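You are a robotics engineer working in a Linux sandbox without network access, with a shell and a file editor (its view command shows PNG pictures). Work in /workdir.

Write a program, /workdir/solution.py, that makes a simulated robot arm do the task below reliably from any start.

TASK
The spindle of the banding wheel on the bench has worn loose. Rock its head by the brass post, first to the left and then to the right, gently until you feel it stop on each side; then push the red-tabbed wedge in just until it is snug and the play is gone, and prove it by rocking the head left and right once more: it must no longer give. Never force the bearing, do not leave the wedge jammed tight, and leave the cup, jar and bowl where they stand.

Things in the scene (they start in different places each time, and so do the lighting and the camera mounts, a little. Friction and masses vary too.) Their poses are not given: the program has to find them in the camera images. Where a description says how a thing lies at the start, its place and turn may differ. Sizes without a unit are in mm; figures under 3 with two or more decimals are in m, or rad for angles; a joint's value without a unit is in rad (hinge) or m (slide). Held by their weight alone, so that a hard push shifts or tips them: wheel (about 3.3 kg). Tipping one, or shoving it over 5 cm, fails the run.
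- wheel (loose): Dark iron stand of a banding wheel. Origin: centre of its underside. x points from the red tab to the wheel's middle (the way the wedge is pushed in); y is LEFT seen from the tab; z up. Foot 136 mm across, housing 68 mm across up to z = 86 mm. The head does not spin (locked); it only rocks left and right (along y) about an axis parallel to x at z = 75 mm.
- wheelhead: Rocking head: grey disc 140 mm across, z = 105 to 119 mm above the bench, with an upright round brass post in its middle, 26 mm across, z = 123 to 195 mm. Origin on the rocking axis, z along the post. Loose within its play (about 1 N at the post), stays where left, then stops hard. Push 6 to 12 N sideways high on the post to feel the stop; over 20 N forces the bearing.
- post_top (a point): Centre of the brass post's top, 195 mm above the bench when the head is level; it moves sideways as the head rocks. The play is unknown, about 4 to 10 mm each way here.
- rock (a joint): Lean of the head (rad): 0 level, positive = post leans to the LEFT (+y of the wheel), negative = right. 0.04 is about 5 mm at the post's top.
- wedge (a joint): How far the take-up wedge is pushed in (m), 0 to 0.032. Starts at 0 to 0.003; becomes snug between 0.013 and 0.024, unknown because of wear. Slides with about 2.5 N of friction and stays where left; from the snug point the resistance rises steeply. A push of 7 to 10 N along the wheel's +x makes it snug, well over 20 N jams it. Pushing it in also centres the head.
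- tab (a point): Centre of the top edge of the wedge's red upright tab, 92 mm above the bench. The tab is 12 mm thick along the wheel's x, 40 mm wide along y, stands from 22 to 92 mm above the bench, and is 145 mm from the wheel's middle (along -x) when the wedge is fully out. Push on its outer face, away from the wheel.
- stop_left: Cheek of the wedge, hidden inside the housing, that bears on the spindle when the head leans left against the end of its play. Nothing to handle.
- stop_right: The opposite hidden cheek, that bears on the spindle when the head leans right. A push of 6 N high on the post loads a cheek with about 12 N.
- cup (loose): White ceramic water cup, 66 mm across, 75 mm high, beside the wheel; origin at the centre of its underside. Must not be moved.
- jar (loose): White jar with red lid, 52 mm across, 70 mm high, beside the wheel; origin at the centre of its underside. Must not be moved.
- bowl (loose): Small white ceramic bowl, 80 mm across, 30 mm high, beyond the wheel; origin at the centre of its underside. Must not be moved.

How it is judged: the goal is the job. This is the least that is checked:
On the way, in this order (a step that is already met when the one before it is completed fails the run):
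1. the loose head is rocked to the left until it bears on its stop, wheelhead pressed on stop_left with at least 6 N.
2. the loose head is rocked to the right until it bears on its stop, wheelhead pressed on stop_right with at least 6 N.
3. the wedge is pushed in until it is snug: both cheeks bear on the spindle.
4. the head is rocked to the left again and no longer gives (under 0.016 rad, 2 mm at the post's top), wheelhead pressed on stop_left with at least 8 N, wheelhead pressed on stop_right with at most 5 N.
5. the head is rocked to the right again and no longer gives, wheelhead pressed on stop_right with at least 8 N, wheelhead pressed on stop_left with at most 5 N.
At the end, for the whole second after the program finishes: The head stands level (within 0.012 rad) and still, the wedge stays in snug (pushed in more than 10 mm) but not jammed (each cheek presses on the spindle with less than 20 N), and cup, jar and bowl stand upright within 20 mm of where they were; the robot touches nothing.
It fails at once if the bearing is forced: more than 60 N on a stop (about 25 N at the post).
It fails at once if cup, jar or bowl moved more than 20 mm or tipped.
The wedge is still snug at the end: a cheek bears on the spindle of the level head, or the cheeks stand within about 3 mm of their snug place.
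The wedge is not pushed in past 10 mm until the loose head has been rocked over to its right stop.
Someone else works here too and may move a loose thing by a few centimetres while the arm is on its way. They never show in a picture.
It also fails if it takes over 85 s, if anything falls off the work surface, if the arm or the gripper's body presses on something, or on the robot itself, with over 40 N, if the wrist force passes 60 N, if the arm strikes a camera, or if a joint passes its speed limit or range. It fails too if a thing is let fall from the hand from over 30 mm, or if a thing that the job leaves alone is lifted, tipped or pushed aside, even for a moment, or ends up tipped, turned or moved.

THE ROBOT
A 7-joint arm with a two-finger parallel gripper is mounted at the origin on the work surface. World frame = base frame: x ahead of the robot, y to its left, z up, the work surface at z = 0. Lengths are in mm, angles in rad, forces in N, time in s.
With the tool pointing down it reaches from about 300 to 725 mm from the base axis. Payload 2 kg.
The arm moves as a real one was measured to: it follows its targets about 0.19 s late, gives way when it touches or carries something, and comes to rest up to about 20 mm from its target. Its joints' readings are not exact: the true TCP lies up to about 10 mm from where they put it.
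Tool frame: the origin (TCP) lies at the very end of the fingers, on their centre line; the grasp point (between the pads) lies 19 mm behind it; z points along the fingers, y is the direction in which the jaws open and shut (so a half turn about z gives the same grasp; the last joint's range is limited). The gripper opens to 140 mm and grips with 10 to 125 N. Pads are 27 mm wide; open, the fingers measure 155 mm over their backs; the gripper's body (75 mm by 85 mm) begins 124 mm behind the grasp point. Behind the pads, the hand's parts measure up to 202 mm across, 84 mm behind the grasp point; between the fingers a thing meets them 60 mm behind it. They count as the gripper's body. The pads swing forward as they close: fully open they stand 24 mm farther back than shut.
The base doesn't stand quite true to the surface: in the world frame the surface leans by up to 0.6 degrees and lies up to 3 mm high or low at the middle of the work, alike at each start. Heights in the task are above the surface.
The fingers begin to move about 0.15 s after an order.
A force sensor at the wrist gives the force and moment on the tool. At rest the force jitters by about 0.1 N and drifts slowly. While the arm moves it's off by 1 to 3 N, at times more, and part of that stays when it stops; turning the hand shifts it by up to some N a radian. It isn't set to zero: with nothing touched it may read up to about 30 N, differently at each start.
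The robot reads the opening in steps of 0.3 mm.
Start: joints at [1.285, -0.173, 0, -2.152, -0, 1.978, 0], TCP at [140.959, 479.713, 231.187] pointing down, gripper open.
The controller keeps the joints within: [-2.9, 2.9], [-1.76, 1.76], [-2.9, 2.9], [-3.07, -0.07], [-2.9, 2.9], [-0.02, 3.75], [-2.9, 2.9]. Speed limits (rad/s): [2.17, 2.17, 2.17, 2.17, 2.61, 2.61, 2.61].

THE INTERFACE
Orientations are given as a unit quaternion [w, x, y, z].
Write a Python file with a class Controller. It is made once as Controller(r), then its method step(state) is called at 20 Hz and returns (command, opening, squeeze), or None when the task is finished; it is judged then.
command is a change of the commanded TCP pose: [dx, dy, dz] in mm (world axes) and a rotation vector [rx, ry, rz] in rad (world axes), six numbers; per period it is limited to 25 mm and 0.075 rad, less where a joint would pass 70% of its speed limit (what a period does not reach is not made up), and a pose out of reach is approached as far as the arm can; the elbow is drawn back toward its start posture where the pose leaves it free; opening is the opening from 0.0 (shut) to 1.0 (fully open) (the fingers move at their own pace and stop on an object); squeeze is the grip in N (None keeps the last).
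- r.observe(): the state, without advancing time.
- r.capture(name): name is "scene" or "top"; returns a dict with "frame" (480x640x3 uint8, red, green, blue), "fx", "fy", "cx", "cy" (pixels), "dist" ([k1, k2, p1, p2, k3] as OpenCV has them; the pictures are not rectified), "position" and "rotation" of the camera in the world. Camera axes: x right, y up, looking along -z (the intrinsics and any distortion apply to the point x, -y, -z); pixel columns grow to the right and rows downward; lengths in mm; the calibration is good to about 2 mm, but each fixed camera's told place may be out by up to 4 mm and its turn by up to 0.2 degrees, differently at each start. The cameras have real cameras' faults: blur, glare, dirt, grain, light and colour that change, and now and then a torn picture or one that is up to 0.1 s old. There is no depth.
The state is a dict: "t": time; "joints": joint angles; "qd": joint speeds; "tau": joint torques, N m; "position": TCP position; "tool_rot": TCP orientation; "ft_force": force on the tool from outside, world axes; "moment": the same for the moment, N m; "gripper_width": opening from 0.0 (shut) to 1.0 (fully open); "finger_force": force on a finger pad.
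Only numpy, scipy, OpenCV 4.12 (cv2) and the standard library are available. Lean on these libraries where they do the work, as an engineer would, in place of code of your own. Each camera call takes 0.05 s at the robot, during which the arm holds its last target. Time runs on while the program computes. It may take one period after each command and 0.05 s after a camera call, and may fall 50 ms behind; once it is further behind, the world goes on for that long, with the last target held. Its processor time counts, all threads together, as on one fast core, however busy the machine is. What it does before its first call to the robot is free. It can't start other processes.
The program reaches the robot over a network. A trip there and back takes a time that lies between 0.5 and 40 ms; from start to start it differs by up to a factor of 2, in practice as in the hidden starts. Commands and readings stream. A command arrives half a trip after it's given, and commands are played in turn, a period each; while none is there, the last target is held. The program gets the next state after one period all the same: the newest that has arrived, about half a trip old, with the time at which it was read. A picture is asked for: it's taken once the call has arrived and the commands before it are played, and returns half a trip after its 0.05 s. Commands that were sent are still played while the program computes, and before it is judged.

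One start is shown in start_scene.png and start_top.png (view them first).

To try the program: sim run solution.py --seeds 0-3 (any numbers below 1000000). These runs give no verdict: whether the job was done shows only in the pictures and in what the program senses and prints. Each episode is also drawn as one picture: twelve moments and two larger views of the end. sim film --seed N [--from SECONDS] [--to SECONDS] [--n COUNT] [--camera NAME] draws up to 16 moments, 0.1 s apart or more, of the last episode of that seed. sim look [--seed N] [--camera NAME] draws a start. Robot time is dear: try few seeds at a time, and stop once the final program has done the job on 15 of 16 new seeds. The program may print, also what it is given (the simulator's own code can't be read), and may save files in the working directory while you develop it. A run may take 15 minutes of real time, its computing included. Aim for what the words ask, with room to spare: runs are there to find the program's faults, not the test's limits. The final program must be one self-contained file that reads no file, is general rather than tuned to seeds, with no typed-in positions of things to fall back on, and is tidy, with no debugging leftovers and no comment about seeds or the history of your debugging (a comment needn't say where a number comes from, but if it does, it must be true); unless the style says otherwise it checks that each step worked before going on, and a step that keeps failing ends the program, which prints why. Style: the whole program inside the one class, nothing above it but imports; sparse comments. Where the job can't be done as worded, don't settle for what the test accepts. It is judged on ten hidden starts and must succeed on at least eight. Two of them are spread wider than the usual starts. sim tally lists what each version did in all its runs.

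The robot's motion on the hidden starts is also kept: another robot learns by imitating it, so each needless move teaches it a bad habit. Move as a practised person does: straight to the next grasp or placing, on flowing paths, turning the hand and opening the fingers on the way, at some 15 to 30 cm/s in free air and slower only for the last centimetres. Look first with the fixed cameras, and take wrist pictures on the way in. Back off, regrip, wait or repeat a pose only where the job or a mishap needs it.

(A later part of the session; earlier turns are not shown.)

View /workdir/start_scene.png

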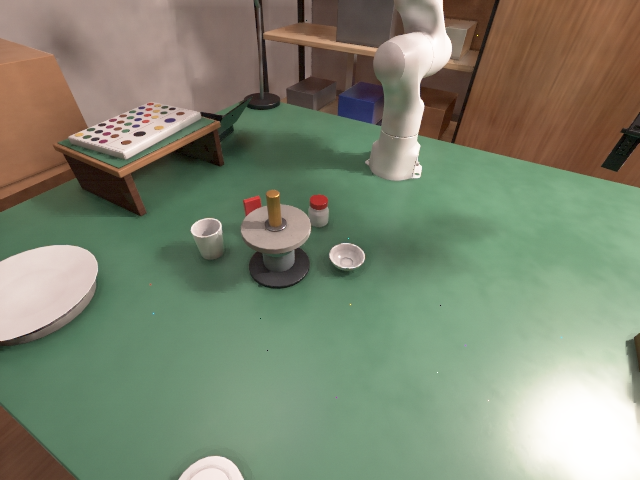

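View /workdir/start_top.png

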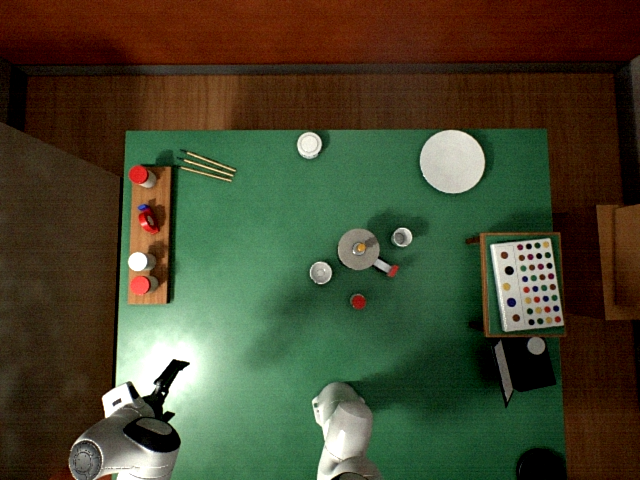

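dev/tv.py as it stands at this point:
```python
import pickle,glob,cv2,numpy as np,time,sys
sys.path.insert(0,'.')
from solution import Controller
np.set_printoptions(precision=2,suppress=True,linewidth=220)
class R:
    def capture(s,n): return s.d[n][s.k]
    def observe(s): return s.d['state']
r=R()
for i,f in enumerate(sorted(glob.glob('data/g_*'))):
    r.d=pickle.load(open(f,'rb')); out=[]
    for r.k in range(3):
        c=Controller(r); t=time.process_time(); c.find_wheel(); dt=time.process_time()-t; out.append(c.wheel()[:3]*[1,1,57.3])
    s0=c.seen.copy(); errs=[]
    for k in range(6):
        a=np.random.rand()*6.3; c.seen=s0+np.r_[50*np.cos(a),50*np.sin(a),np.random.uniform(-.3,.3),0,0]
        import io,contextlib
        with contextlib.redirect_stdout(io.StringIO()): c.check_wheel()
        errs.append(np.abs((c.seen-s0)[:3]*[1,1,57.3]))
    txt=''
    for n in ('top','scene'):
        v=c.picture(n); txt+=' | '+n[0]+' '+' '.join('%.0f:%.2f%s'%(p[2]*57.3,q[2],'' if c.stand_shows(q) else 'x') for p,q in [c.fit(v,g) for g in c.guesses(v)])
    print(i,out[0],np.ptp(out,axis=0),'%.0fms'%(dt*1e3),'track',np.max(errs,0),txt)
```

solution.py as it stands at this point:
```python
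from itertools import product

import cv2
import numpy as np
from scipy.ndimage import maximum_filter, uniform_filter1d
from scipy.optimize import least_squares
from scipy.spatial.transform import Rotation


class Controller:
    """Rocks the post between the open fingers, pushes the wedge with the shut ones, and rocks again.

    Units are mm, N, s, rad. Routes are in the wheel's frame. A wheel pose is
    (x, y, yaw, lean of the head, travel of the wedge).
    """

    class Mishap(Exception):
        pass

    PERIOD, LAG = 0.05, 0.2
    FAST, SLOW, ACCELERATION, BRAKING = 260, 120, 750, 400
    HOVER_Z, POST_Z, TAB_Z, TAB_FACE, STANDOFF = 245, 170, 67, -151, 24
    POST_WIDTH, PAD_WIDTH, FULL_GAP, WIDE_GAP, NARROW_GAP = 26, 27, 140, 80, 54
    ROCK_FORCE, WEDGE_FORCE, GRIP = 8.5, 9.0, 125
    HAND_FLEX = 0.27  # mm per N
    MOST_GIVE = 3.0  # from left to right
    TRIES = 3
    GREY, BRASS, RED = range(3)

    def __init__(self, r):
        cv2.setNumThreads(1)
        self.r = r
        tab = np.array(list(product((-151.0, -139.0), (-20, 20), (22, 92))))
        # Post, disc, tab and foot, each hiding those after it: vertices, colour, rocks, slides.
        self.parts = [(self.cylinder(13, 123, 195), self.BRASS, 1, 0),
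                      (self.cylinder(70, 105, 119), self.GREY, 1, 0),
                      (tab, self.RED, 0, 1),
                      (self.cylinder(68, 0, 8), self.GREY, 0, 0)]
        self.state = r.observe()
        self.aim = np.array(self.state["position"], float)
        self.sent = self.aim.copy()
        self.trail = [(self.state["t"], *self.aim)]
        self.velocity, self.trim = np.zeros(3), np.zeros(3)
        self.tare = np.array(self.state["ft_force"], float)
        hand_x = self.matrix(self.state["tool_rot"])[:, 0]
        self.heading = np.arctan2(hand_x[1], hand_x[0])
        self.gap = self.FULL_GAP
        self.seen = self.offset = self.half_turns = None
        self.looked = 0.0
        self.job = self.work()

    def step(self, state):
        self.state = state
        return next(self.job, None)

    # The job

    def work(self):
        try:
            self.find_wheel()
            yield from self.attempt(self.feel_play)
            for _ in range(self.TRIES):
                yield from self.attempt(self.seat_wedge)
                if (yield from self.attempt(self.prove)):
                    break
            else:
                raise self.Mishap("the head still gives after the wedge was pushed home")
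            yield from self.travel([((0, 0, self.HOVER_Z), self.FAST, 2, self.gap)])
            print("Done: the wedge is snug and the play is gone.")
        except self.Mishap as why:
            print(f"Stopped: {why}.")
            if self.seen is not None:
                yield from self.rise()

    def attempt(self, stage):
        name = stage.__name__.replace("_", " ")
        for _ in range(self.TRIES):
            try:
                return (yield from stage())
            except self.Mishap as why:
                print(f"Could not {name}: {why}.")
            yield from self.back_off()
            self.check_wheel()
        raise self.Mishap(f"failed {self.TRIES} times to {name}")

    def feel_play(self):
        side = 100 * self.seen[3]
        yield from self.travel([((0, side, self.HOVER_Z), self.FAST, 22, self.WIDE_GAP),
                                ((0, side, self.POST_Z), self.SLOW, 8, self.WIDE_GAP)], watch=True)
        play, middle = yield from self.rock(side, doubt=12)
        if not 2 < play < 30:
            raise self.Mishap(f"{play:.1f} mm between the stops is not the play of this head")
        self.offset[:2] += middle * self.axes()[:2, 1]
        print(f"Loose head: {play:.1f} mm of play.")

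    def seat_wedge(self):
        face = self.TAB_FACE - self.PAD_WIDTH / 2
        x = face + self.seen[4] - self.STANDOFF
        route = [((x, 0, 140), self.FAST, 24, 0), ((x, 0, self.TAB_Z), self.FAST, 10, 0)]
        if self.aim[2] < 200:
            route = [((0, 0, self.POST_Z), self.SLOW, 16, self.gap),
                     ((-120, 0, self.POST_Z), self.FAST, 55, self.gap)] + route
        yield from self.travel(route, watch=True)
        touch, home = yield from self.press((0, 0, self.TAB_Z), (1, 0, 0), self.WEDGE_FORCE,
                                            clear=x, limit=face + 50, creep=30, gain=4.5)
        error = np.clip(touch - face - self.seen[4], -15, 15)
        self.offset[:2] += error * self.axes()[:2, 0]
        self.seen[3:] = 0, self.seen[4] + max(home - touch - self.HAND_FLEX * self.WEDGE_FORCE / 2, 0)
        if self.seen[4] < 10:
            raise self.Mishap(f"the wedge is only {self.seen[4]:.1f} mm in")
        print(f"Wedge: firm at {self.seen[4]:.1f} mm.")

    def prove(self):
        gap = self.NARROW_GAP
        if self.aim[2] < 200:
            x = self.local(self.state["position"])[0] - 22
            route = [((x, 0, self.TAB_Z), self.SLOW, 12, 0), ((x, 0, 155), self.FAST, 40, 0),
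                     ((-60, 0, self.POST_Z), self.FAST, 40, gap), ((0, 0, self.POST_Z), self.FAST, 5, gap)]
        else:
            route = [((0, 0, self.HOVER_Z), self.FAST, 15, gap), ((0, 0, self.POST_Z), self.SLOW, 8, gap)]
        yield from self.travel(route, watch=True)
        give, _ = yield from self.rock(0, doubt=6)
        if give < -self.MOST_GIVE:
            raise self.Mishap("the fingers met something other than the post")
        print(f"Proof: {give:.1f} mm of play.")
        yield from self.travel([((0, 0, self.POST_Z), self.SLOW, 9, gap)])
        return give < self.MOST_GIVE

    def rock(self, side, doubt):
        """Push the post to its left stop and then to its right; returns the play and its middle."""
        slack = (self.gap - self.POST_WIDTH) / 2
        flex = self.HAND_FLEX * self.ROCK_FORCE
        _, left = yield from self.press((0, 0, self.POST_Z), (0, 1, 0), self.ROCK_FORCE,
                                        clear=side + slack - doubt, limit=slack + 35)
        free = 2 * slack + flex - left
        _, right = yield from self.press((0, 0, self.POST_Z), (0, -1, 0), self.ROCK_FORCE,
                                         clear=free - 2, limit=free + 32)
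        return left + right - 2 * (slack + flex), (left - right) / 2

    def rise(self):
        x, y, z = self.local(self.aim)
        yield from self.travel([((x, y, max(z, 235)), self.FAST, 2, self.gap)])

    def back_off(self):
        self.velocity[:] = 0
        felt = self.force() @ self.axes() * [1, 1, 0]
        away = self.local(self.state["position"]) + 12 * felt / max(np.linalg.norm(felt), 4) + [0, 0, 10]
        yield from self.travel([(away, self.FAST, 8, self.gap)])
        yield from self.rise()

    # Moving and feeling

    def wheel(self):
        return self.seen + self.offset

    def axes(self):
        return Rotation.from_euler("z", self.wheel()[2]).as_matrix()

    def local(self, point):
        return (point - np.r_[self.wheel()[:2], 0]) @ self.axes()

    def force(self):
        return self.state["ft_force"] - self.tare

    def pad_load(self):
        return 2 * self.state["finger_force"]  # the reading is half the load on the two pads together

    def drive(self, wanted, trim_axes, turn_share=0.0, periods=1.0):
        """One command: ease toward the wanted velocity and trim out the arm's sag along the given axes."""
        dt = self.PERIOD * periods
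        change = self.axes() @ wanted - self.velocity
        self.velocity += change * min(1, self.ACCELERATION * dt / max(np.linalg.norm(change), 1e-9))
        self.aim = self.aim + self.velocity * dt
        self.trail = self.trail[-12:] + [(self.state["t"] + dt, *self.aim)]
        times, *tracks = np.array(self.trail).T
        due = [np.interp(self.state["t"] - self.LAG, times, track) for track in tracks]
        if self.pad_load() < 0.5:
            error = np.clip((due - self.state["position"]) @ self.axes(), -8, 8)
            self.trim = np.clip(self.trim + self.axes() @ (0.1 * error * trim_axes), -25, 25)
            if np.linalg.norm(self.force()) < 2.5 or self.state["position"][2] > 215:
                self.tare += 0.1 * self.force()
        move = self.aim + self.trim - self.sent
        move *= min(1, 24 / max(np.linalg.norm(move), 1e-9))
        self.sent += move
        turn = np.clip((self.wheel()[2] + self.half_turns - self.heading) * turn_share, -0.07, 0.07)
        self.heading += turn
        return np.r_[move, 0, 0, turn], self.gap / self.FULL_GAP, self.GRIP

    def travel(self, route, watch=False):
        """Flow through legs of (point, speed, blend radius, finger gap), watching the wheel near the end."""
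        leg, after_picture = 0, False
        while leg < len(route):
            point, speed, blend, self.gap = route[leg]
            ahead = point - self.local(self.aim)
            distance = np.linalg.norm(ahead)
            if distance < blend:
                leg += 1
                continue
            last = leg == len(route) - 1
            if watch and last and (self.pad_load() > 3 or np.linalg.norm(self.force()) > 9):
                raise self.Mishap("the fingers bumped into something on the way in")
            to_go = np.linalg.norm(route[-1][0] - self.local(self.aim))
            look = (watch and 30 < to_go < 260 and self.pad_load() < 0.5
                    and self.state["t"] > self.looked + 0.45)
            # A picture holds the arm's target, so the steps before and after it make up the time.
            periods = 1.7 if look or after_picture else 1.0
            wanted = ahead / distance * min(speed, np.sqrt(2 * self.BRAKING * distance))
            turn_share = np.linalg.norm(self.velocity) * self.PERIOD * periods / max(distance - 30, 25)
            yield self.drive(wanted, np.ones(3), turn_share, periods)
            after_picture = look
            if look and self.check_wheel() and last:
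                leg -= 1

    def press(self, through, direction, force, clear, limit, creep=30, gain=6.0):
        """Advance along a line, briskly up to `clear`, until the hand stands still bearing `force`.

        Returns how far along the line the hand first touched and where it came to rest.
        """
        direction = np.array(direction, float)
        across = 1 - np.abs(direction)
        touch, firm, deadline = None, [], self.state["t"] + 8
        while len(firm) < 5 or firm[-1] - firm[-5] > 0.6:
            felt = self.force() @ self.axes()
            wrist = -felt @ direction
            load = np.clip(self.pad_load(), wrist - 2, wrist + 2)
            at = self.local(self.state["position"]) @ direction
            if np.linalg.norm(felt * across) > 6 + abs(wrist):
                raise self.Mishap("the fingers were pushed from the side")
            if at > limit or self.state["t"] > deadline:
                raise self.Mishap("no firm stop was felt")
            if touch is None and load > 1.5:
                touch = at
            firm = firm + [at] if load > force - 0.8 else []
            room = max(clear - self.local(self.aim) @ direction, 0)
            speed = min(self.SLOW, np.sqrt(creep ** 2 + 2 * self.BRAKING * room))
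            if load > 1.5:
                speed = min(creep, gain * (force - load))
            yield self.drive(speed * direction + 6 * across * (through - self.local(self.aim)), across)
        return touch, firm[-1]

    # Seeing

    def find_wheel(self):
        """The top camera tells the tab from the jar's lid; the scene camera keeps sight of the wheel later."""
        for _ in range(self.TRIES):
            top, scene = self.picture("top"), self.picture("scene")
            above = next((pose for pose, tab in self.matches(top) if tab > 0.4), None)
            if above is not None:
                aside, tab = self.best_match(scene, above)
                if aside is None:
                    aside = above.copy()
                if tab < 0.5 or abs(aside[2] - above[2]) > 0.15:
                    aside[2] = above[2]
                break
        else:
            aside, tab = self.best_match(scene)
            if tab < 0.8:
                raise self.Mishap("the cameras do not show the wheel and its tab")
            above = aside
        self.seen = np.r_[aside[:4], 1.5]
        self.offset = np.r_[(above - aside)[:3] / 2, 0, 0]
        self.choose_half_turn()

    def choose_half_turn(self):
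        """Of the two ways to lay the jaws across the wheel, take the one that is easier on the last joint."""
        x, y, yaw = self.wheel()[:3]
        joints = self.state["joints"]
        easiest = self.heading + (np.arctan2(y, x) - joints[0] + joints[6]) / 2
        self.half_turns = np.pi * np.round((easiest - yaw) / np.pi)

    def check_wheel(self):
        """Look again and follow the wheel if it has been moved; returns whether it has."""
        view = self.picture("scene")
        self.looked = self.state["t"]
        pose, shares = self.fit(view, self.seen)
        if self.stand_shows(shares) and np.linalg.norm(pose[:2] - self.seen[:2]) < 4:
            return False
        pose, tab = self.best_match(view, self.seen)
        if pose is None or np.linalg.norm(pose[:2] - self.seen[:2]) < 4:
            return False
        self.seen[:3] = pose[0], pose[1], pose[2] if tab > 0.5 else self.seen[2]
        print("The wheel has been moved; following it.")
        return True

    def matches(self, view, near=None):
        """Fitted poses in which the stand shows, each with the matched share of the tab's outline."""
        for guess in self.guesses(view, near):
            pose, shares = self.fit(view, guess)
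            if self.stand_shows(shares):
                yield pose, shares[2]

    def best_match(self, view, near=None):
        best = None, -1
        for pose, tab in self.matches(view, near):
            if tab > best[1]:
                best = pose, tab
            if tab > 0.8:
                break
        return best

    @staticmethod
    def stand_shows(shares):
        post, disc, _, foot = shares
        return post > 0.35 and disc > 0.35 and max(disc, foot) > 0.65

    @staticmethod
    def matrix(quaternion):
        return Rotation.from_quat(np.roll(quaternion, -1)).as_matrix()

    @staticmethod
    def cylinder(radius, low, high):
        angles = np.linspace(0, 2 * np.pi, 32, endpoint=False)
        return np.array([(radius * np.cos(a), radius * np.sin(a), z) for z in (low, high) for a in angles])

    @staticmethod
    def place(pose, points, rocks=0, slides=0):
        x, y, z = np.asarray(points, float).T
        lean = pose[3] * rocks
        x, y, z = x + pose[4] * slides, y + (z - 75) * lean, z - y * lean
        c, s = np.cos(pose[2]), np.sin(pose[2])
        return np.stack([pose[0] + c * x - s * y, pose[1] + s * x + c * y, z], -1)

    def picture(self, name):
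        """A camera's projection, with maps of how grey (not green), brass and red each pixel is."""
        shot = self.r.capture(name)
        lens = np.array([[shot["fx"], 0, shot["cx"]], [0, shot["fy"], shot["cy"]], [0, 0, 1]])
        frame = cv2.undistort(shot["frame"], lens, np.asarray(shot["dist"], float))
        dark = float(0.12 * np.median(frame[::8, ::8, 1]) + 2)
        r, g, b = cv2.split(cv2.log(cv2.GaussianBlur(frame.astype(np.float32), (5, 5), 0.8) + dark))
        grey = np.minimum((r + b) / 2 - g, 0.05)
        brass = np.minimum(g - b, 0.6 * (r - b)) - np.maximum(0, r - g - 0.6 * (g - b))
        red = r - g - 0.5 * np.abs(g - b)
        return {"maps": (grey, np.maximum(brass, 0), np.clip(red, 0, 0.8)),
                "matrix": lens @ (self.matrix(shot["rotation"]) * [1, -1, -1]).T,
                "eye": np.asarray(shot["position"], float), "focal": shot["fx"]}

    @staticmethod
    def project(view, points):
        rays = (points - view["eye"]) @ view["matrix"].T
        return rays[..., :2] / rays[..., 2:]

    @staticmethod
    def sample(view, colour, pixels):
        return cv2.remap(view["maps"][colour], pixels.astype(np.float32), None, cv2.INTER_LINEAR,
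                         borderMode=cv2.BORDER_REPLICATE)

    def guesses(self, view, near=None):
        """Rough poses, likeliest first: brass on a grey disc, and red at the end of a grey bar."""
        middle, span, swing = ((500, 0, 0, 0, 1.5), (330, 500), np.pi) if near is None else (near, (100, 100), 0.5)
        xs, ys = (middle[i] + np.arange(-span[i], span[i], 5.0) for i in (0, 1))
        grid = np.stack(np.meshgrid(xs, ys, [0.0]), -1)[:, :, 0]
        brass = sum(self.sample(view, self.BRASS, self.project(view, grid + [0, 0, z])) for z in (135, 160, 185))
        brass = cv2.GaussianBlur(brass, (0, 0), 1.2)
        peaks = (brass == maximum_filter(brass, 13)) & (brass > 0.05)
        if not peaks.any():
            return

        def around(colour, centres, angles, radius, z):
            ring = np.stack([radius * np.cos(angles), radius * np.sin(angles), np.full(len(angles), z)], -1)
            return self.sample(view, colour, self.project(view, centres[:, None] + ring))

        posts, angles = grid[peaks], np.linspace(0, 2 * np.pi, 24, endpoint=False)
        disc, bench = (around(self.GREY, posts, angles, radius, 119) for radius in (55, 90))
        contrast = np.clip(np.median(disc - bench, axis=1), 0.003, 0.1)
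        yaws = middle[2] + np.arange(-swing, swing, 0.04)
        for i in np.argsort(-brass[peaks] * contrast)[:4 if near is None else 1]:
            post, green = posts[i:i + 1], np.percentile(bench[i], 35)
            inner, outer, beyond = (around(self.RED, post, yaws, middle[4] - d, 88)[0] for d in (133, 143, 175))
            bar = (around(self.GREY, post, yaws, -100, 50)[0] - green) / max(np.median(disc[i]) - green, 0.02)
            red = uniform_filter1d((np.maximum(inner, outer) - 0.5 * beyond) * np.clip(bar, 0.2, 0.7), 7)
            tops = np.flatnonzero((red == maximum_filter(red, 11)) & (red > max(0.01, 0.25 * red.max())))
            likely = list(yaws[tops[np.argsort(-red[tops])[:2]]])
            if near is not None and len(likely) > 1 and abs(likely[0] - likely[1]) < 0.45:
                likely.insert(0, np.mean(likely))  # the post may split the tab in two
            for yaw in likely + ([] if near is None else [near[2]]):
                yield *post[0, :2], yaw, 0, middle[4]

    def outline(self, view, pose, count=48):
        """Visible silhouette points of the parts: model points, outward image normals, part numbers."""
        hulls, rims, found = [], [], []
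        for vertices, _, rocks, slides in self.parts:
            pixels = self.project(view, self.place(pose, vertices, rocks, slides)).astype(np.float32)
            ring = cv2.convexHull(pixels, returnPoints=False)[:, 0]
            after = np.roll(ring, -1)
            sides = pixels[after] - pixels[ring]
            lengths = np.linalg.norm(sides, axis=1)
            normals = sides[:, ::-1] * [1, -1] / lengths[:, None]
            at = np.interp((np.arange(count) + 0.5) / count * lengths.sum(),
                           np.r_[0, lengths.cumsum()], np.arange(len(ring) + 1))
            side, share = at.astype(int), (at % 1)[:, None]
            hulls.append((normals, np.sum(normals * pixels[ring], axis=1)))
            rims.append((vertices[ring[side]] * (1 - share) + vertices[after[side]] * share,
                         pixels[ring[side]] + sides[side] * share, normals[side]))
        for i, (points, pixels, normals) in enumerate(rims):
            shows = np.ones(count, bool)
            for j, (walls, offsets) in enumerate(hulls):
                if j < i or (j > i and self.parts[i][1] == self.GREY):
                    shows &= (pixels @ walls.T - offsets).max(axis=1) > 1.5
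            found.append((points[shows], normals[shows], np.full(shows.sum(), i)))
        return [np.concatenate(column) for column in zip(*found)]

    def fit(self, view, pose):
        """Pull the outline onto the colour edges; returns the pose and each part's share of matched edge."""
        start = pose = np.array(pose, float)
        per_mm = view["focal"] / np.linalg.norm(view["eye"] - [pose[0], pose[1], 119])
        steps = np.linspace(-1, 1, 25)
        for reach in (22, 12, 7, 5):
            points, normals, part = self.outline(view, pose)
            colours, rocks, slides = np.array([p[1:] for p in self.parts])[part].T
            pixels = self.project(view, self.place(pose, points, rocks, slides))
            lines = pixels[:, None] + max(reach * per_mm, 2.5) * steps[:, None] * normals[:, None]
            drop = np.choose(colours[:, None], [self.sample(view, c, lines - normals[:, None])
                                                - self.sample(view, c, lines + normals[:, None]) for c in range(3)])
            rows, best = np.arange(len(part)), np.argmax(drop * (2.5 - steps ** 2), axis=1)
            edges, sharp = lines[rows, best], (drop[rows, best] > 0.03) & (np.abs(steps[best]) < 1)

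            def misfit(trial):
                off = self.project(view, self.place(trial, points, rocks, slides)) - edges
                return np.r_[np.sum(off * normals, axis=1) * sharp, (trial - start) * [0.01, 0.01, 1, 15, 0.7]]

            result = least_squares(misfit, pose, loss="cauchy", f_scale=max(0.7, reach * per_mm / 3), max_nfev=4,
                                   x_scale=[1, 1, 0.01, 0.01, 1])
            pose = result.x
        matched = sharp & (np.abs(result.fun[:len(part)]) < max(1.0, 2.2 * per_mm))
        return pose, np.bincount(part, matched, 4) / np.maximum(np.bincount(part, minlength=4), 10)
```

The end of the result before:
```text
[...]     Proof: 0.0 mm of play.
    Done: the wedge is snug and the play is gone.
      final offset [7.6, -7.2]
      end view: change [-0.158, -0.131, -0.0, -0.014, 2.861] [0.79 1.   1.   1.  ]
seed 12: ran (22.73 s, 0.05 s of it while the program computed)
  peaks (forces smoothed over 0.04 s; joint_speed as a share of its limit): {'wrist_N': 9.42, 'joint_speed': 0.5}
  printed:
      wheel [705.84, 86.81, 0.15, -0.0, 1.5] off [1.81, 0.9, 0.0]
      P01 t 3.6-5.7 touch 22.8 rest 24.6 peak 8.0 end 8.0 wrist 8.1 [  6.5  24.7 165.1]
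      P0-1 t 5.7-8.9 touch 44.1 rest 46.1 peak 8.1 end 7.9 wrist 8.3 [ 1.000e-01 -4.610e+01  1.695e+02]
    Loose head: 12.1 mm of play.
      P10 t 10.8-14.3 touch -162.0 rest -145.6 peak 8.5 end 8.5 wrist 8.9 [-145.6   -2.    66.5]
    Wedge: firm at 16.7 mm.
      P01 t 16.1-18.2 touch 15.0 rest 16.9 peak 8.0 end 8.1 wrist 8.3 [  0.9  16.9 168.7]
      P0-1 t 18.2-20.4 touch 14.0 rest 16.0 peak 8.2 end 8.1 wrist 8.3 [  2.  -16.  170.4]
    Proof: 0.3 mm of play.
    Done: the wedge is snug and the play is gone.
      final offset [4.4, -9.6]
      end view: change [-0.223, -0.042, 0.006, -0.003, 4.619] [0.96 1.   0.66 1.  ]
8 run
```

```bash
cd /workdir; cat > dev/diff.py <<'E'
import pickle,glob,sys,numpy as np,cv2
sys.path.insert(0,'.')
from solution import Controller as C
T=[]
for f in sorted(glob.glob('data/e_*'))[-int(sys.argv[1]):]:
    log,p,shots=pickle.load(open(f,'rb'))
    sc=[x for t,n,x in shots if n=='scene']; a,b=sc[0],sc[-1]
    K=np.array([[a['fx'],0,a['cx']],[0,a['fy'],a['cy']],[0,0,1]]); r=K@(C.matrix(a['rotation'])*[1,-1,-1]).T@(np.r_[p[:2],70]-a['position']); u=r[:2]/r[2]
    g=lambda x:cv2.cvtColor(cv2.warpAffine(x['frame'],np.array([[1.3,0,230-1.3*u[0]],[0,1.3,150-1.3*u[1]]]),(460,300)),cv2.COLOR_RGB2GRAY).astype(float)
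    A,B=g(a),g(b); A*=100/np.median(A); B*=100/np.median(B)
    T.append(np.clip(np.dstack([A,A,B]),0,255).astype(np.uint8))
while len(T)%4: T.append(T[0]*0)
cv2.imwrite('/tmp/z.png',np.vstack([np.hstack(T[i:i+4]) for i in range(0,len(T),4)]))
E
python3 dev/diff.py 12
```

View /tmp/z.png

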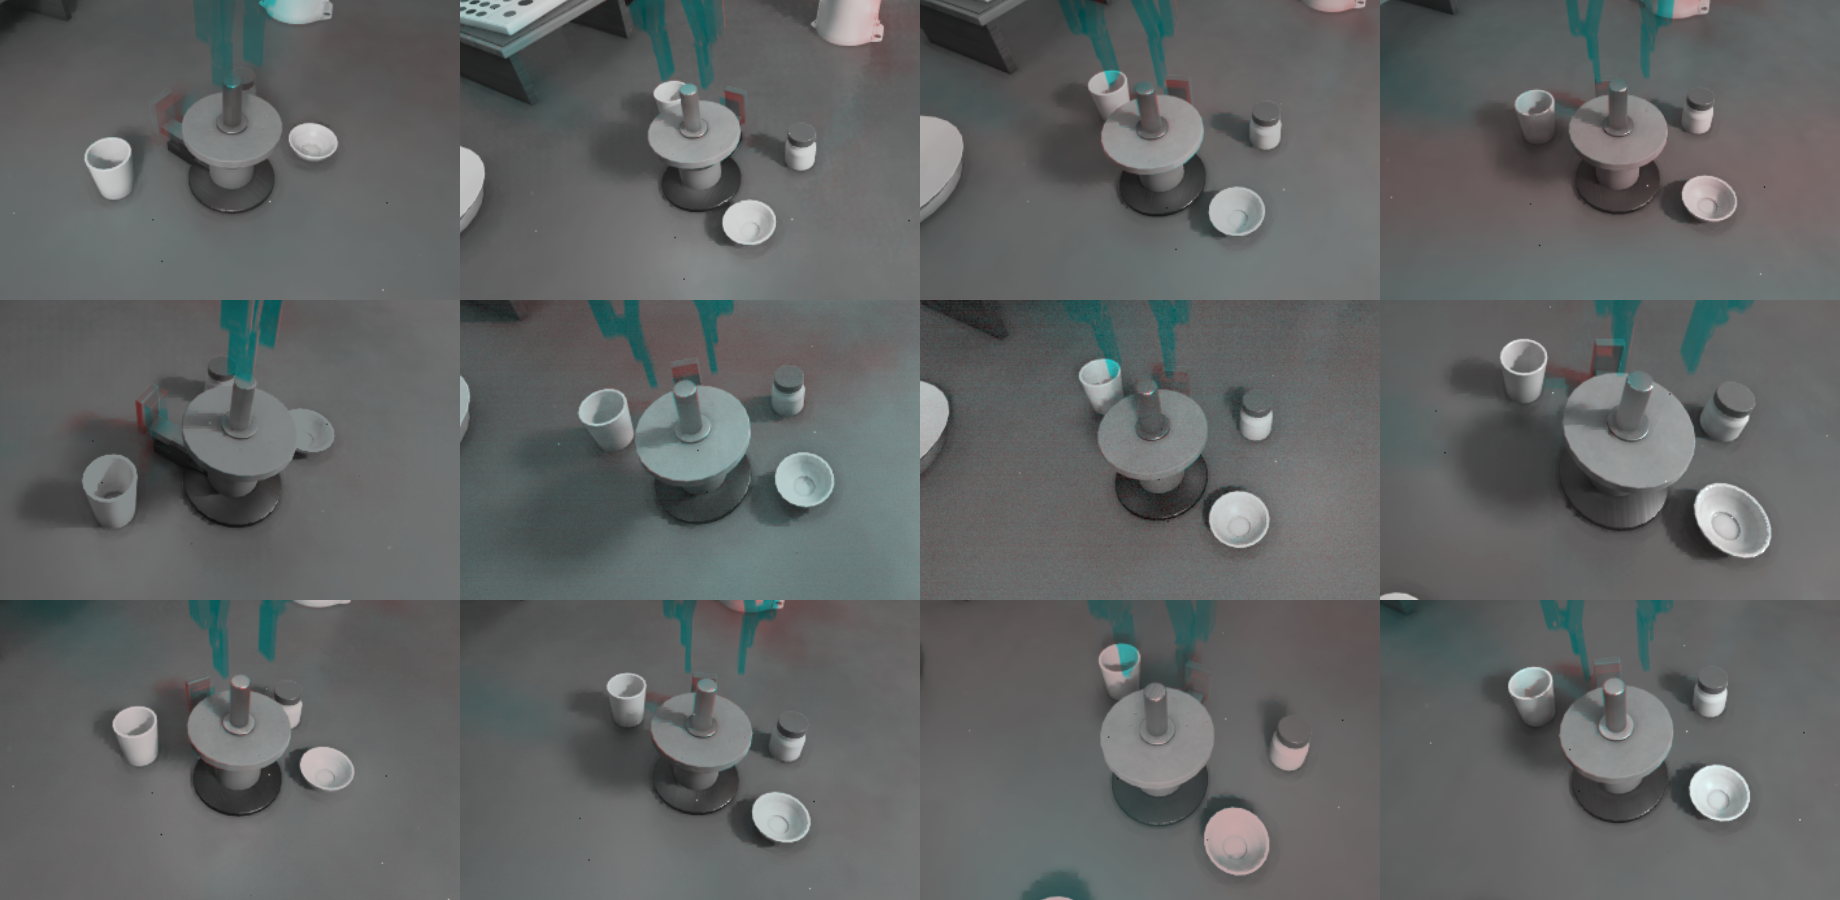

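```bash
cd /workdir; python3 - <<'E'
s=open('solution.py').read()
a=s.index("    def guesses"); b=s.index("    def outline")
s=s[:a]+'''    def around(self, view, colour, centres, angles, radius, z):
        ring = np.stack([radius * np.cos(angles), radius * np.sin(angles), np.full(len(angles), z)], -1)
        return self.sample(view, colour, self.project(view, centres[:, None] + ring))

    def disc_and_bench(self, view, centres):
        angles = np.linspace(0, 2 * np.pi, 24, endpoint=False)
        return [self.around(view, self.GREY, centres, angles, radius, 119) for radius in (55, 90)]

    def posts(self, view, low, high):
        """Places between two corners where brass stands on a grey disc, likeliest first."""
        grid = np.stack(np.meshgrid(*map(np.arange, low, high, (5.0, 5.0)), [0.0]), -1)[:, :, 0]
        brass = sum(self.sample(view, self.BRASS, self.project(view, grid + [0, 0, z])) for z in (135, 160, 185))
        brass = cv2.GaussianBlur(brass, (0, 0), 1.2)
        peaks = (brass == maximum_filter(brass, 13)) & (brass > 0.05)
        if not peaks.any():
            return []
        disc, bench = self.disc_and_bench(view, grid[peaks])
        contrast = np.clip(np.median(disc - bench, axis=1), 0.003, 0.1)
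        return grid[peaks][np.argsort(-brass[peaks] * contrast), :2]

    def tab_yaws(self, view, pose, swing):
        """Yaws that put the tab on red at the end of a grey bar, likeliest first."""
        centre = np.array([[pose[0], pose[1], 0]])
        yaws = pose[2] + np.arange(-swing, swing, 0.04)
        disc, bench = self.disc_and_bench(view, centre)
        green = np.percentile(bench, 35)
        bar = (self.around(view, self.GREY, centre, yaws, -100, 50)[0] - green) / max(np.median(disc) - green, 0.02)
        *tab, beyond = (self.around(view, self.RED, centre, yaws, pose[4] - d, 88)[0] for d in (133, 141, 149, 178))
        red = uniform_filter1d((np.max(tab, axis=0) - 0.5 * beyond) * np.clip(bar, 0.2, 0.7), 7)
        tops = np.flatnonzero((red == maximum_filter(red, 11)) & (red > max(0.01, 0.25 * red.max())))
        return yaws[tops[np.argsort(-red[tops])[:2]]]

'''+s[b:]
a=s.index("        for guess in self.guesses(view, near)"); b=s.index("    def best_match")
s=s[:a]+'''        if near is None:
            places, rest, swing = self.posts(view, *self.REACH)[:4], (0, 0, self.WEDGE_START), np.pi
        else:
            places, rest, swing = self.posts(view, near[:2] - 100, near[:2] + 100)[:2], (near[2], 0, near[4]), 0.5
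        for place in places:
            stand, shares = self.fit(view, np.r_[place, rest])
            if not self.stand_shows(shares):
                continue
            stand[2:] = rest
            for yaw in self.tab_yaws(view, stand, swing):
                pose, shares = self.fit(view, np.r_[stand[:2], yaw, rest[1:]])
                if self.stand_shows(shares):
                    yield pose, shares[2]
            yield stand, 0.0
            return

'''+s[b:]
s=s.replace("np.r_[aside[:4], 1.5]","np.r_[aside[:4], self.WEDGE_START]")
s=s.replace("    TRIES = 3\n","    WEDGE_START = 1.5\n    REACH = (170, -500), (830, 500)\n    TRIES = 3\n")
a=s.index("    def check_wheel"); b=s.index("    def matches")
s=s[:a]+'''    def check_wheel(self, afresh=False):
        """Look again and follow the wheel if it has been moved; returns whether it has."""
        view = self.picture("scene")
        self.looked = self.state["t"]
        pose, shares = self.fit(view, self.seen)
        tab = shares[2]
        if afresh or not self.stand_shows(shares) or np.linalg.norm(pose[:2] - self.seen[:2]) > 4:
            pose, tab = self.best_match(view, self.seen)
            if pose is None:
                return False
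        shifted = np.linalg.norm(pose[:2] - self.seen[:2]) > 4
        turned = tab > (0.5 if shifted or afresh else 0.8) and abs(pose[2] - self.seen[2]) > 0.05
        if shifted or turned:
            self.seen[:3] = pose[0], pose[1], pose[2] if turned else self.seen[2]
            print("The wheel has been moved; following it.")
        return shifted or turned

'''+s[b:]
s=s.replace("            self.check_wheel()\n        raise","            self.check_wheel(afresh=True)\n        raise")
open('solution.py','w').write(s)
t=open('dev/tv.py').read()
t=t.replace("""'%.0f:%.2f%s'%(p[2]*57.3,q[2],'' if c.stand_shows(q) else 'x') for p,q in [c.fit(v,g) for g in c.guesses(v)]""","'%.0f:%.2f'%(p[2]*57.3,q) for p,q in c.matches(v)").replace("range(6)","range(12)")
open('dev/tv.py','w').write(t)
w=open('dev/wrap.txt').read()
w=w.replace("def check_wheel(s):","def check_wheel(s,**k):").replace("Base.check_wheel(s)","Base.check_wheel(s,**k)")
open('dev/wrap.txt','w').write(w)
E
python3 dev/tv.py
```

```text
0 [551.89  74.7   75.01] [0.19 0.07 0.09] 197ms track [0.11 0.13 2.27]  | t 74:0.98 0:0.00 | s 76:0.83 76:0.83 0:0.00
1 [581.75   1.62  -8.23] [0.11 0.27 0.12] 124ms track [0.23 0.1  1.35]  | t -8:1.00 0:0.00 | s -8:0.81 0:0.00
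2 [657.71 -53.46  19.67] [0.05 0.12 0.08] 133ms track [0.07 0.09 0.92]  | t 19:1.00 0:0.00 | s 20:0.96 0:0.00
3 [564.44 102.12  32.22] [0.17 0.31 0.17] 132ms track [0.16 0.13 2.48]  | t 33:1.00 0:0.00 | s 32:1.00 0:0.00
4 [589.27 -49.37   4.83] [0.12 0.43 0.73] 123ms track [0.11 0.06 2.7 ]  | t 5:0.94 0:0.00 | s 5:0.76 0:0.00
5 [685.3   -9.34  22.86] [0.3  0.26 0.17] 124ms track [0.14 0.08 0.49]  | t 22:0.90 0:0.00 | s 23:1.00 0:0.00
6 [659.93 232.22  24.13] [0.06 0.13 0.08] 135ms track [0.06 0.09 2.49]  | t 24:0.96 0:0.00 | s 24:1.00 -41:0.44 0:0.00
Traceback (most recent call last):
  File "/workdir/dev/tv.py", line 12, in <module>
    c=Controller(r); t=time.process_time(); c.find_wheel(); dt=time.process_time()-t; out.append(c.wheel()[:3]*[1,1,57.3])
                                            ~~~~~~~~~~~~^^
  File "/workdir/solution.py", line 260, in find_wheel
    raise self.Mishap("the cameras do not show the wheel and its tab")
solution.Controller.Mishap: the cameras do not show the wheel and its tab
```

```bash
cd /workdir; python3 - <<'E'
s=open('solution.py').read()
s=s.replace("""        dark = float(0.12 * np.median(frame[::8, ::8, 1]) + 2)
        r, g, b = cv2.split(cv2.log(cv2.GaussianBlur(frame.astype(np.float32), (5, 5), 0.8) + dark))
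""","""        bench = np.median(frame[160:320:4, 220:420:4], axis=(0, 1))
        veil = 0.15 * bench + 0.03 * bench.max() + 0.5  # gives black shadow the bench's hue
        smooth = cv2.GaussianBlur(frame.astype(np.float32), (5, 5), 0.8)
        r, g, b = cv2.split(cv2.log(cv2.add(smooth, (*veil, 0))))
""")
open('solution.py','w').write(s)
t=open('dev/tv.py').read()
t=t.replace("    print(i,out[0]","    txt+=' || top %s scene %s'%(c.fit(c.picture('top'),s0+2*c.offset)[1],c.fit(c.picture('scene'),s0)[1])\n    print(i,out[0]")
open('dev/tv.py','w').write(t)
E
python3 dev/tv.py
```

```text
0 [551.91  74.7   74.94] [0.14 0.17 0.09] 233ms track [0.13 0.09 2.63]  | t 73:0.90 0:0.00 | s 76:0.75 18:0.84 0:0.00 || top [1.  1.  0.9 0. ] scene [0.9  0.83 0.75 1.  ]
1 [581.6    1.64  -8.31] [0.25 0.24 0.09] 202ms track [0.09 0.12 2.75]  | t -8:0.94 0:0.00 | s -8:0.74 0:0.00 || top [0.79 0.97 0.94 0.  ] scene [0.92 0.82 0.74 0.91]
2 [657.59 -53.65  19.99] [0.01 0.18 0.79] 263ms track [0.09 0.09 2.74]  | t 20:0.92 0:0.00 | s 20:0.86 0:0.00 || top [0.77 0.93 0.88 0.9 ] scene [0.77 0.79 0.86 1.  ]
3 [564.41 102.25  32.11] [0.1  0.14 0.05] 230ms track [ 0.14  0.08 16.09]  | t 33:0.98 0:0.00 | s 32:1.00 0:0.00 || top [1.   0.83 0.98 0.  ] scene [0.96 1.   1.   1.  ]
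4 [589.25 -49.29   5.02] [0.03 0.27 1.1 ] 204ms track [0.13 0.22 0.1 ]  | t 5:0.85 0:0.00 | s 5:0.76 0:0.00 || top [0.81 0.79 0.83 0.5 ] scene [0.88 0.85 0.79 0.91]
5 [685.82  -9.33  22.73] [0.23 0.24 0.61] 239ms track [0.06 0.05 1.22]  | t 23:0.85 0:0.00 | s 23:0.97 0:0.00 || top [0.5  0.96 0.9  0.67] scene [0.9  1.   0.97 0.9 ]
6 [659.73 232.45  24.06] [0.05 0.14 0.01] 274ms track [0.09 0.06 2.41]  | t 24:0.88 0:0.00 | s 24:1.00 -41:0.42 0:0.00 || top [0.73 0.93 0.92 0.53] scene [0.88 1.   1.   1.  ]
7 [633.55 179.8   81.52] [0.48 0.38 0.23] 286ms track [0.08 0.1  2.44]  | t 81:0.69 0:0.00 | s 83:0.69 28:0.73 0:0.00 || top [0.71 0.83 0.69 0.6 ] scene [0.98 0.48 0.71 1.  ]
8 [711.67  30.26  39.73] [0.39 0.06 0.91] 190ms track [0.08 0.06 2.75]  | t 39:0.90 0:0.00 | s 40:1.00 0:0.00 || top [0.5  0.9  0.9  0.82] scene [0.88 1.   1.   0.93]
9 [597.97  93.14  55.03] [0.14 0.42 0.32] 189ms track [0.1  0.1  2.74]  | t 55:0.96 -4:0.56 0:0.00 | s 55:0.77 -8:0.58 0:0.00 || top [0.79 1.   0.98 0.  ] scene [1.   0.75 0.77 1.  ]
10 [561.18 125.85  21.74] [0.09 0.04 0.02] 181ms track [0.08 0.09 1.89]  | t 23:0.96 -39:0.58 0:0.00 | s 21:1.00 -42:0.29 0:0.00 || top [1.   1.   0.98 0.  ] scene [0.9  0.97 1.   1.  ]
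11 [705.85  87.17   8.62] [0.06 0.11 0.09] 190ms track [0.07 0.04 2.36]  | t 9:0.92 0:0.00 | s 8:0.97 0:0.00 || top [0.65 0.96 0.92 0.54] scene [0.92 1.   1.   1.  ]
12 [675.71  92.36  39.34] [0.17 0.34 0.75] 184ms track [0.05 0.04 1.43]  | t 41:0.81 0:0.00 | s 39:1.00 0:0.00 || top [0.65 1.   0.83 0.64] scene [0.83 1.   1.   1.  ]
13 [668.83 217.64  21.84] [0.38 0.38 0.42] 183ms track [0.08 0.04 2.56]  | t 22:0.92 0:0.00 | s 21:0.93 0:0.00 || top [0.92 1.   0.92 0.5 ] scene [0.94 1.   0.93 1.  ]
14 [685.08 -91.21  37.59] [0.18 0.45 0.12] 183ms track [0.1  0.18 0.89]  | t 37:0.94 0:0.00 | s 38:1.00 -26:0.23 0:0.00 || top [0.94 0.86 0.96 0.77] scene [1.   0.89 1.   0.75]
15 [643.77 217.03  19.26] [0.15 0.13 0.07] 207ms track [0.16 0.1  2.12]  | t 20:0.85 0:0.00 | s 18:0.86 -40:0.42 0:0.00 || top [1.   0.68 0.83 0.73] scene [0.85 1.   0.93 1.  ]
16 [599.02  11.44  49.94] [0.34 0.36 0.04] 241ms track [0.07 0.09 2.43]  | t 50:0.88 -9:0.50 0:0.00 | s -12:0.43 50:0.88 0:0.00 || top [1.   0.93 0.88 0.  ] scene [0.98 0.85 1.   1.  ]
17 [633.08  37.27  34.64] [0.08 0.18 0.01] 258ms track [0.07 0.08 2.54]  | t 34:1.00 0:0.00 | s 35:1.00 -27:0.27 0:0.00 || top [0.85 1.   1.   0.  ] scene [0.98 1.   1.   1.  ]
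18 [576.47 -55.96  31.92] [0.11 0.39 1.02] 201ms track [ 0.2   0.18 16.28]  | t 31:0.81 0:0.00 | s 33:1.00 -33:0.29 0:0.00 || top [0.88 0.86 0.96 0.  ] scene [0.94 1.   1.   1.  ]
19 [655.85 216.68   4.78] [0.1  0.18 0.03] 218ms track [0.06 0.09 2.01]  | t 4:0.81 0:0.00 | s 5:1.00 -54:0.31 0:0.00 || top [0.81 1.   0.83 0.15] scene [0.96 1.   1.   1.  ]
20 [650.07 119.89   4.9 ] [0.06 0.09 0.05] 226ms track [0.08 0.06 1.66]  | t 5:0.85 0:0.00 | s 4:0.83 0:0.00 || top [0.92 1.   0.83 0.3 ] scene [0.9  0.92 0.83 1.  ]
21 [674.23  44.78  -5.26] [0.15 0.21 0.07] 189ms track [0.08 0.07 0.85]  | t -5:0.94 0:0.00 | s -5:0.57 0:0.00 || top [0.58 0.79 0.94 0.4 ] scene [0.69 0.82 0.57 0.83]
22 [662.59 127.38   3.14] [0.04 0.01 0.07] 197ms track [0.09 0.09 2.72]  | t 3:0.79 0:0.00 | s 4:0.69 0:0.00 || top [0.77 1.   0.81 0.2 ] scene [0.83 0.88 0.69 1.  ]
23 [582.91 129.65  56.77] [0.43 0.21 0.21] 220ms track [0.14 0.05 0.35]  | t 56:1.00 0:0.00 | s -4:0.67 57:0.62 0:0.00 || top [0.94 0.79 1.   0.  ] scene [1.   0.84 0.62 1.  ]
```

```bash
cd /workdir; sed -i 's/veil = 0.15 \* bench + 0.03 \* bench.max() + 0.5/veil = 0.06 * bench + 0.05 * bench.max() + 0.5/' solution.py; cat > /tmp/d.py <<'E'
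import pickle,glob,numpy as np,sys
sys.path.insert(0,'.')
from solution import Controller
np.set_printoptions(precision=2,suppress=True,linewidth=220)
class R:
    def capture(s,n): return s.d[n][2]
    def observe(s): return s.d['state']
r=R(); np.random.seed(0)
for i in (3,18,12):
    r.d=pickle.load(open(sorted(glob.glob('data/g_*'))[i],'rb')); c=Controller(r); c.find_wheel(); s0=c.seen.copy(); v=c.picture('scene')
    for k in range(25):
        a=np.random.rand()*6.3; n=s0+np.r_[50*np.cos(a),50*np.sin(a),np.random.uniform(-.3,.3),0,0]
        p,t=c.best_match(v,n)
        if abs(p[2]-s0[2])>.05 or t<.6: print(i,n-s0,[((p-s0),round(t,2)) for p,t in c.matches(v,n)])
E
python3 /tmp/d.py; python3 dev/tv.py | cut -c1-250
```

```text
18 [-45.01 -21.78  -0.04   0.     0.  ] [(array([ 0.13, -0.21,  0.02,  0.  ,  0.66]), np.float64(0.5)), (array([-0.03,  0.  , -0.04, -0.  ,  0.  ]), 0.0)]
18 [45.97 19.66  0.12  0.    0.  ] [(array([ 0.21,  0.16, -0.23,  0.  ,  0.53]), np.float64(0.25)), (array([ 0.07,  0.02,  0.12, -0.  ,  0.  ]), 0.0)]
18 [-42.54 -26.28  -0.29   0.     0.  ] [(array([ 0.1 ,  0.15, -0.21,  0.  ,  0.63]), np.float64(0.25)), (array([-0.07, -0.07, -0.29, -0.  ,  0.  ]), 0.0)]
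0 [551.87  74.76  75.01] [0.14 0.09 0.07] 198ms track [0.15 0.09 2.92]  | t 74:0.98 0:0.00 | s 76:0.81 17:0.84 0:0.00 || top [1.   1.   0.96 0.  ] scene [0.88 0.83 0.85 1.  ]
1 [581.72   1.64  -8.28] [0.18 0.38 0.15] 322ms track [0.15 0.07 2.5 ]  | t -8:0.98 0:0.00 | s -8:0.79 0:0.00 || top [0.81 1.   1.   0.  ] scene [0.94 0.79 0.79 0.97]
2 [657.72 -53.61  19.57] [0.04 0.05 0.03] 204ms track [0.16 0.12 2.41]  | t 19:1.00 0:0.00 | s 20:0.89 0:0.00 || top [0.77 0.9  0.98 0.9 ] scene [0.83 0.83 0.89 1.  ]
3 [564.5  102.24  32.12] [0.05 0.07 0.03] 199ms track [0.09 0.07 2.82]  | t 33:1.00 0:0.00 | s 32:1.00 0:0.00 || top [1.   0.83 1.   0.  ] scene [0.92 1.   1.   1.  ]
4 [589.31 -49.27   5.01] [0.02 0.33 1.03] 191ms track [0.19 0.12 2.91]  | t 5:0.85 0:0.00 | s 5:0.79 0:0.00 || top [0.85 0.79 0.92 0.5 ] scene [0.94 0.88 0.79 0.94]
5 [685.69  -9.48  23.27] [0.3  0.3  0.21] 188ms track [0.13 0.09 0.04]  | t 23:0.90 0:0.00 | s 23:1.00 0:0.00 || top [0.6  1.   0.92 0.75] scene [0.9  1.   1.   0.97]
6 [659.9  232.28  24.08] [0.01 0.07 0.01] 195ms track [0.04 0.04 1.77]  | t 24:0.94 0:0.00 | s 24:1.00 -41:0.42 0:0.00 || top [0.75 0.9  0.94 0.71] scene [0.96 1.   1.   1.  ]
7 [633.48 179.25  81.69] [0.59 0.74 0.15] 191ms track [0.09 0.06 1.08]  | t 81:0.58 0:0.00 | s 83:0.71 28:0.69 0:0.00 || top [0.75 0.86 0.6  0.6 ] scene [0.94 0.55 0.73 1.  ]
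8 [711.54  30.32  39.79] [0.26 0.36 0.28] 196ms track [0.07 0.06 2.62]  | t 39:0.96 0:0.00 | s 40:1.00 0:0.00 || top [0.56 0.89 0.96 0.73] scene [0.75 1.   1.   0.96]
9 [598.03  93.17  54.97] [0.05 0.34 0.29] 259ms track [0.09 0.07 2.29]  | t 55:1.00 -4:0.60 0:0.00 | s 55:0.81 -8:0.58 0:0.00 || top [0.79 1.   1.   0.  ] scene [1.   0.75 0.81 1.  ]
10 [561.34 125.93  21.8 ] [0.03 0.1  0.05] 193ms track [0.08 0.08 2.79]  | t 23:1.00 0:0.00 | s 21:1.00 -42:0.29 0:0.00 || top [1. 1. 1. 0.] scene [0.88 0.97 1.   1.  ]
11 [705.8  87.1   8.5] [0.07 0.17 0.16] 196ms track [0.09 0.12 0.84]  | t 9:0.96 0:0.00 | s 8:0.97 0:0.00 || top [0.71 0.93 0.98 0.69] scene [0.88 1.   1.   1.  ]
12 [675.69  92.42  39.31] [0.21 0.3  0.46] 178ms track [0.07 0.07 2.38]  | t 40:0.83 0:0.00 | s 39:1.00 0:0.00 || top [0.65 1.   0.85 0.64] scene [0.83 1.   1.   1.  ]
13 [668.9  217.4   21.63] [0.5  0.13 0.14] 182ms track [0.05 0.07 2.48]  | t 22:0.92 0:0.00 | s 21:1.00 0:0.00 || top [0.88 1.   0.94 0.57] scene [0.94 1.   0.97 1.  ]
14 [684.95 -91.2   37.47] [0.07 0.36 0.16] 220ms track [0.16 0.2  2.24]  | t 37:0.83 0:0.00 | s 38:1.00 -21:0.21 0:0.00 || top [0.94 0.83 0.83 0.77] scene [1.   0.89 1.   0.81]
15 [643.82 216.85  18.88] [0.1  0.2  0.16] 196ms track [0.07 0.03 1.01]  | t 20:0.96 0:0.00 | s 18:1.00 -39:0.42 0:0.00 || top [0.98 0.68 0.98 0.73] scene [0.85 1.   0.93 1.  ]
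16 [598.97  11.49  50.02] [0.36 0.29 0.15] 185ms track [0.07 0.11 0.12]  | t 50:0.90 -9:0.44 0:0.00 | s -13:0.36 50:1.00 0:0.00 || top [1.   0.93 0.92 0.  ] scene [0.98 0.81 1.   1.  ]
17 [633.32  36.72  34.37] [0.09 0.09 0.02] 180ms track [49.57  6.56 16.39]  | t 34:1.00 0:0.00 | s 35:1.00 -27:0.35 0:0.00 || top [0.79 0.97 1.   0.  ] scene [0.98 1.   1.   1.  ]
18 [576.23 -55.91  31.92] [0.09 0.12 0.05] 182ms track [ 0.22  0.21 15.86]  | t 31:0.88 0:0.00 | s 33:1.00 -41:0.21 0:0.00 || top [0.9  0.86 0.83 0.  ] scene [0.94 0.93 1.   1.  ]
19 [655.66 216.89   5.9 ] [0.06 0.03 0.01] 183ms track [0.09 0.04 0.49]  | t 7:0.88 0:0.00 | s 5:1.00 -54:0.29 0:0.00 || top [0.77 1.   0.88 0.15] scene [0.92 1.   1.   1.  ]
20 [650.09 119.85   4.92] [0.04 0.06 0.06] 186ms track [0.08 0.09 2.93]  | t 6:0.94 0:0.00 | s 4:0.90 0:0.00 || top [0.96 1.   0.94 0.3 ] scene [0.88 0.96 0.83 1.  ]
21 [674.16  44.64  -5.36] [0.17 0.02 0.02] 188ms track [0.07 0.11 2.79]  | t -5:0.98 0:0.00 | s -5:0.63 0:0.00 || top [0.6  0.76 0.98 0.4 ] scene [0.62 0.82 0.63 0.86]
22 [662.6  127.59   3.37] [0.13 0.27 0.13] 182ms track [0.14 0.08 2.48]  | t 3:0.81 0:0.00 | s 4:0.69 0:0.00 || top [0.81 0.97 0.81 0.1 ] scene [0.83 0.88 0.72 1.  ]
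23 [583.09 129.66  56.76] [0.22 0.12 0.11] 184ms track [0.15 0.08 2.86]  | t 56:1.00 0:0.00 | s -4:0.67 57:0.65 0:0.00 || top [0.94 0.83 1.   0.  ] scene [1.   0.8  0.62 1.  ]
```

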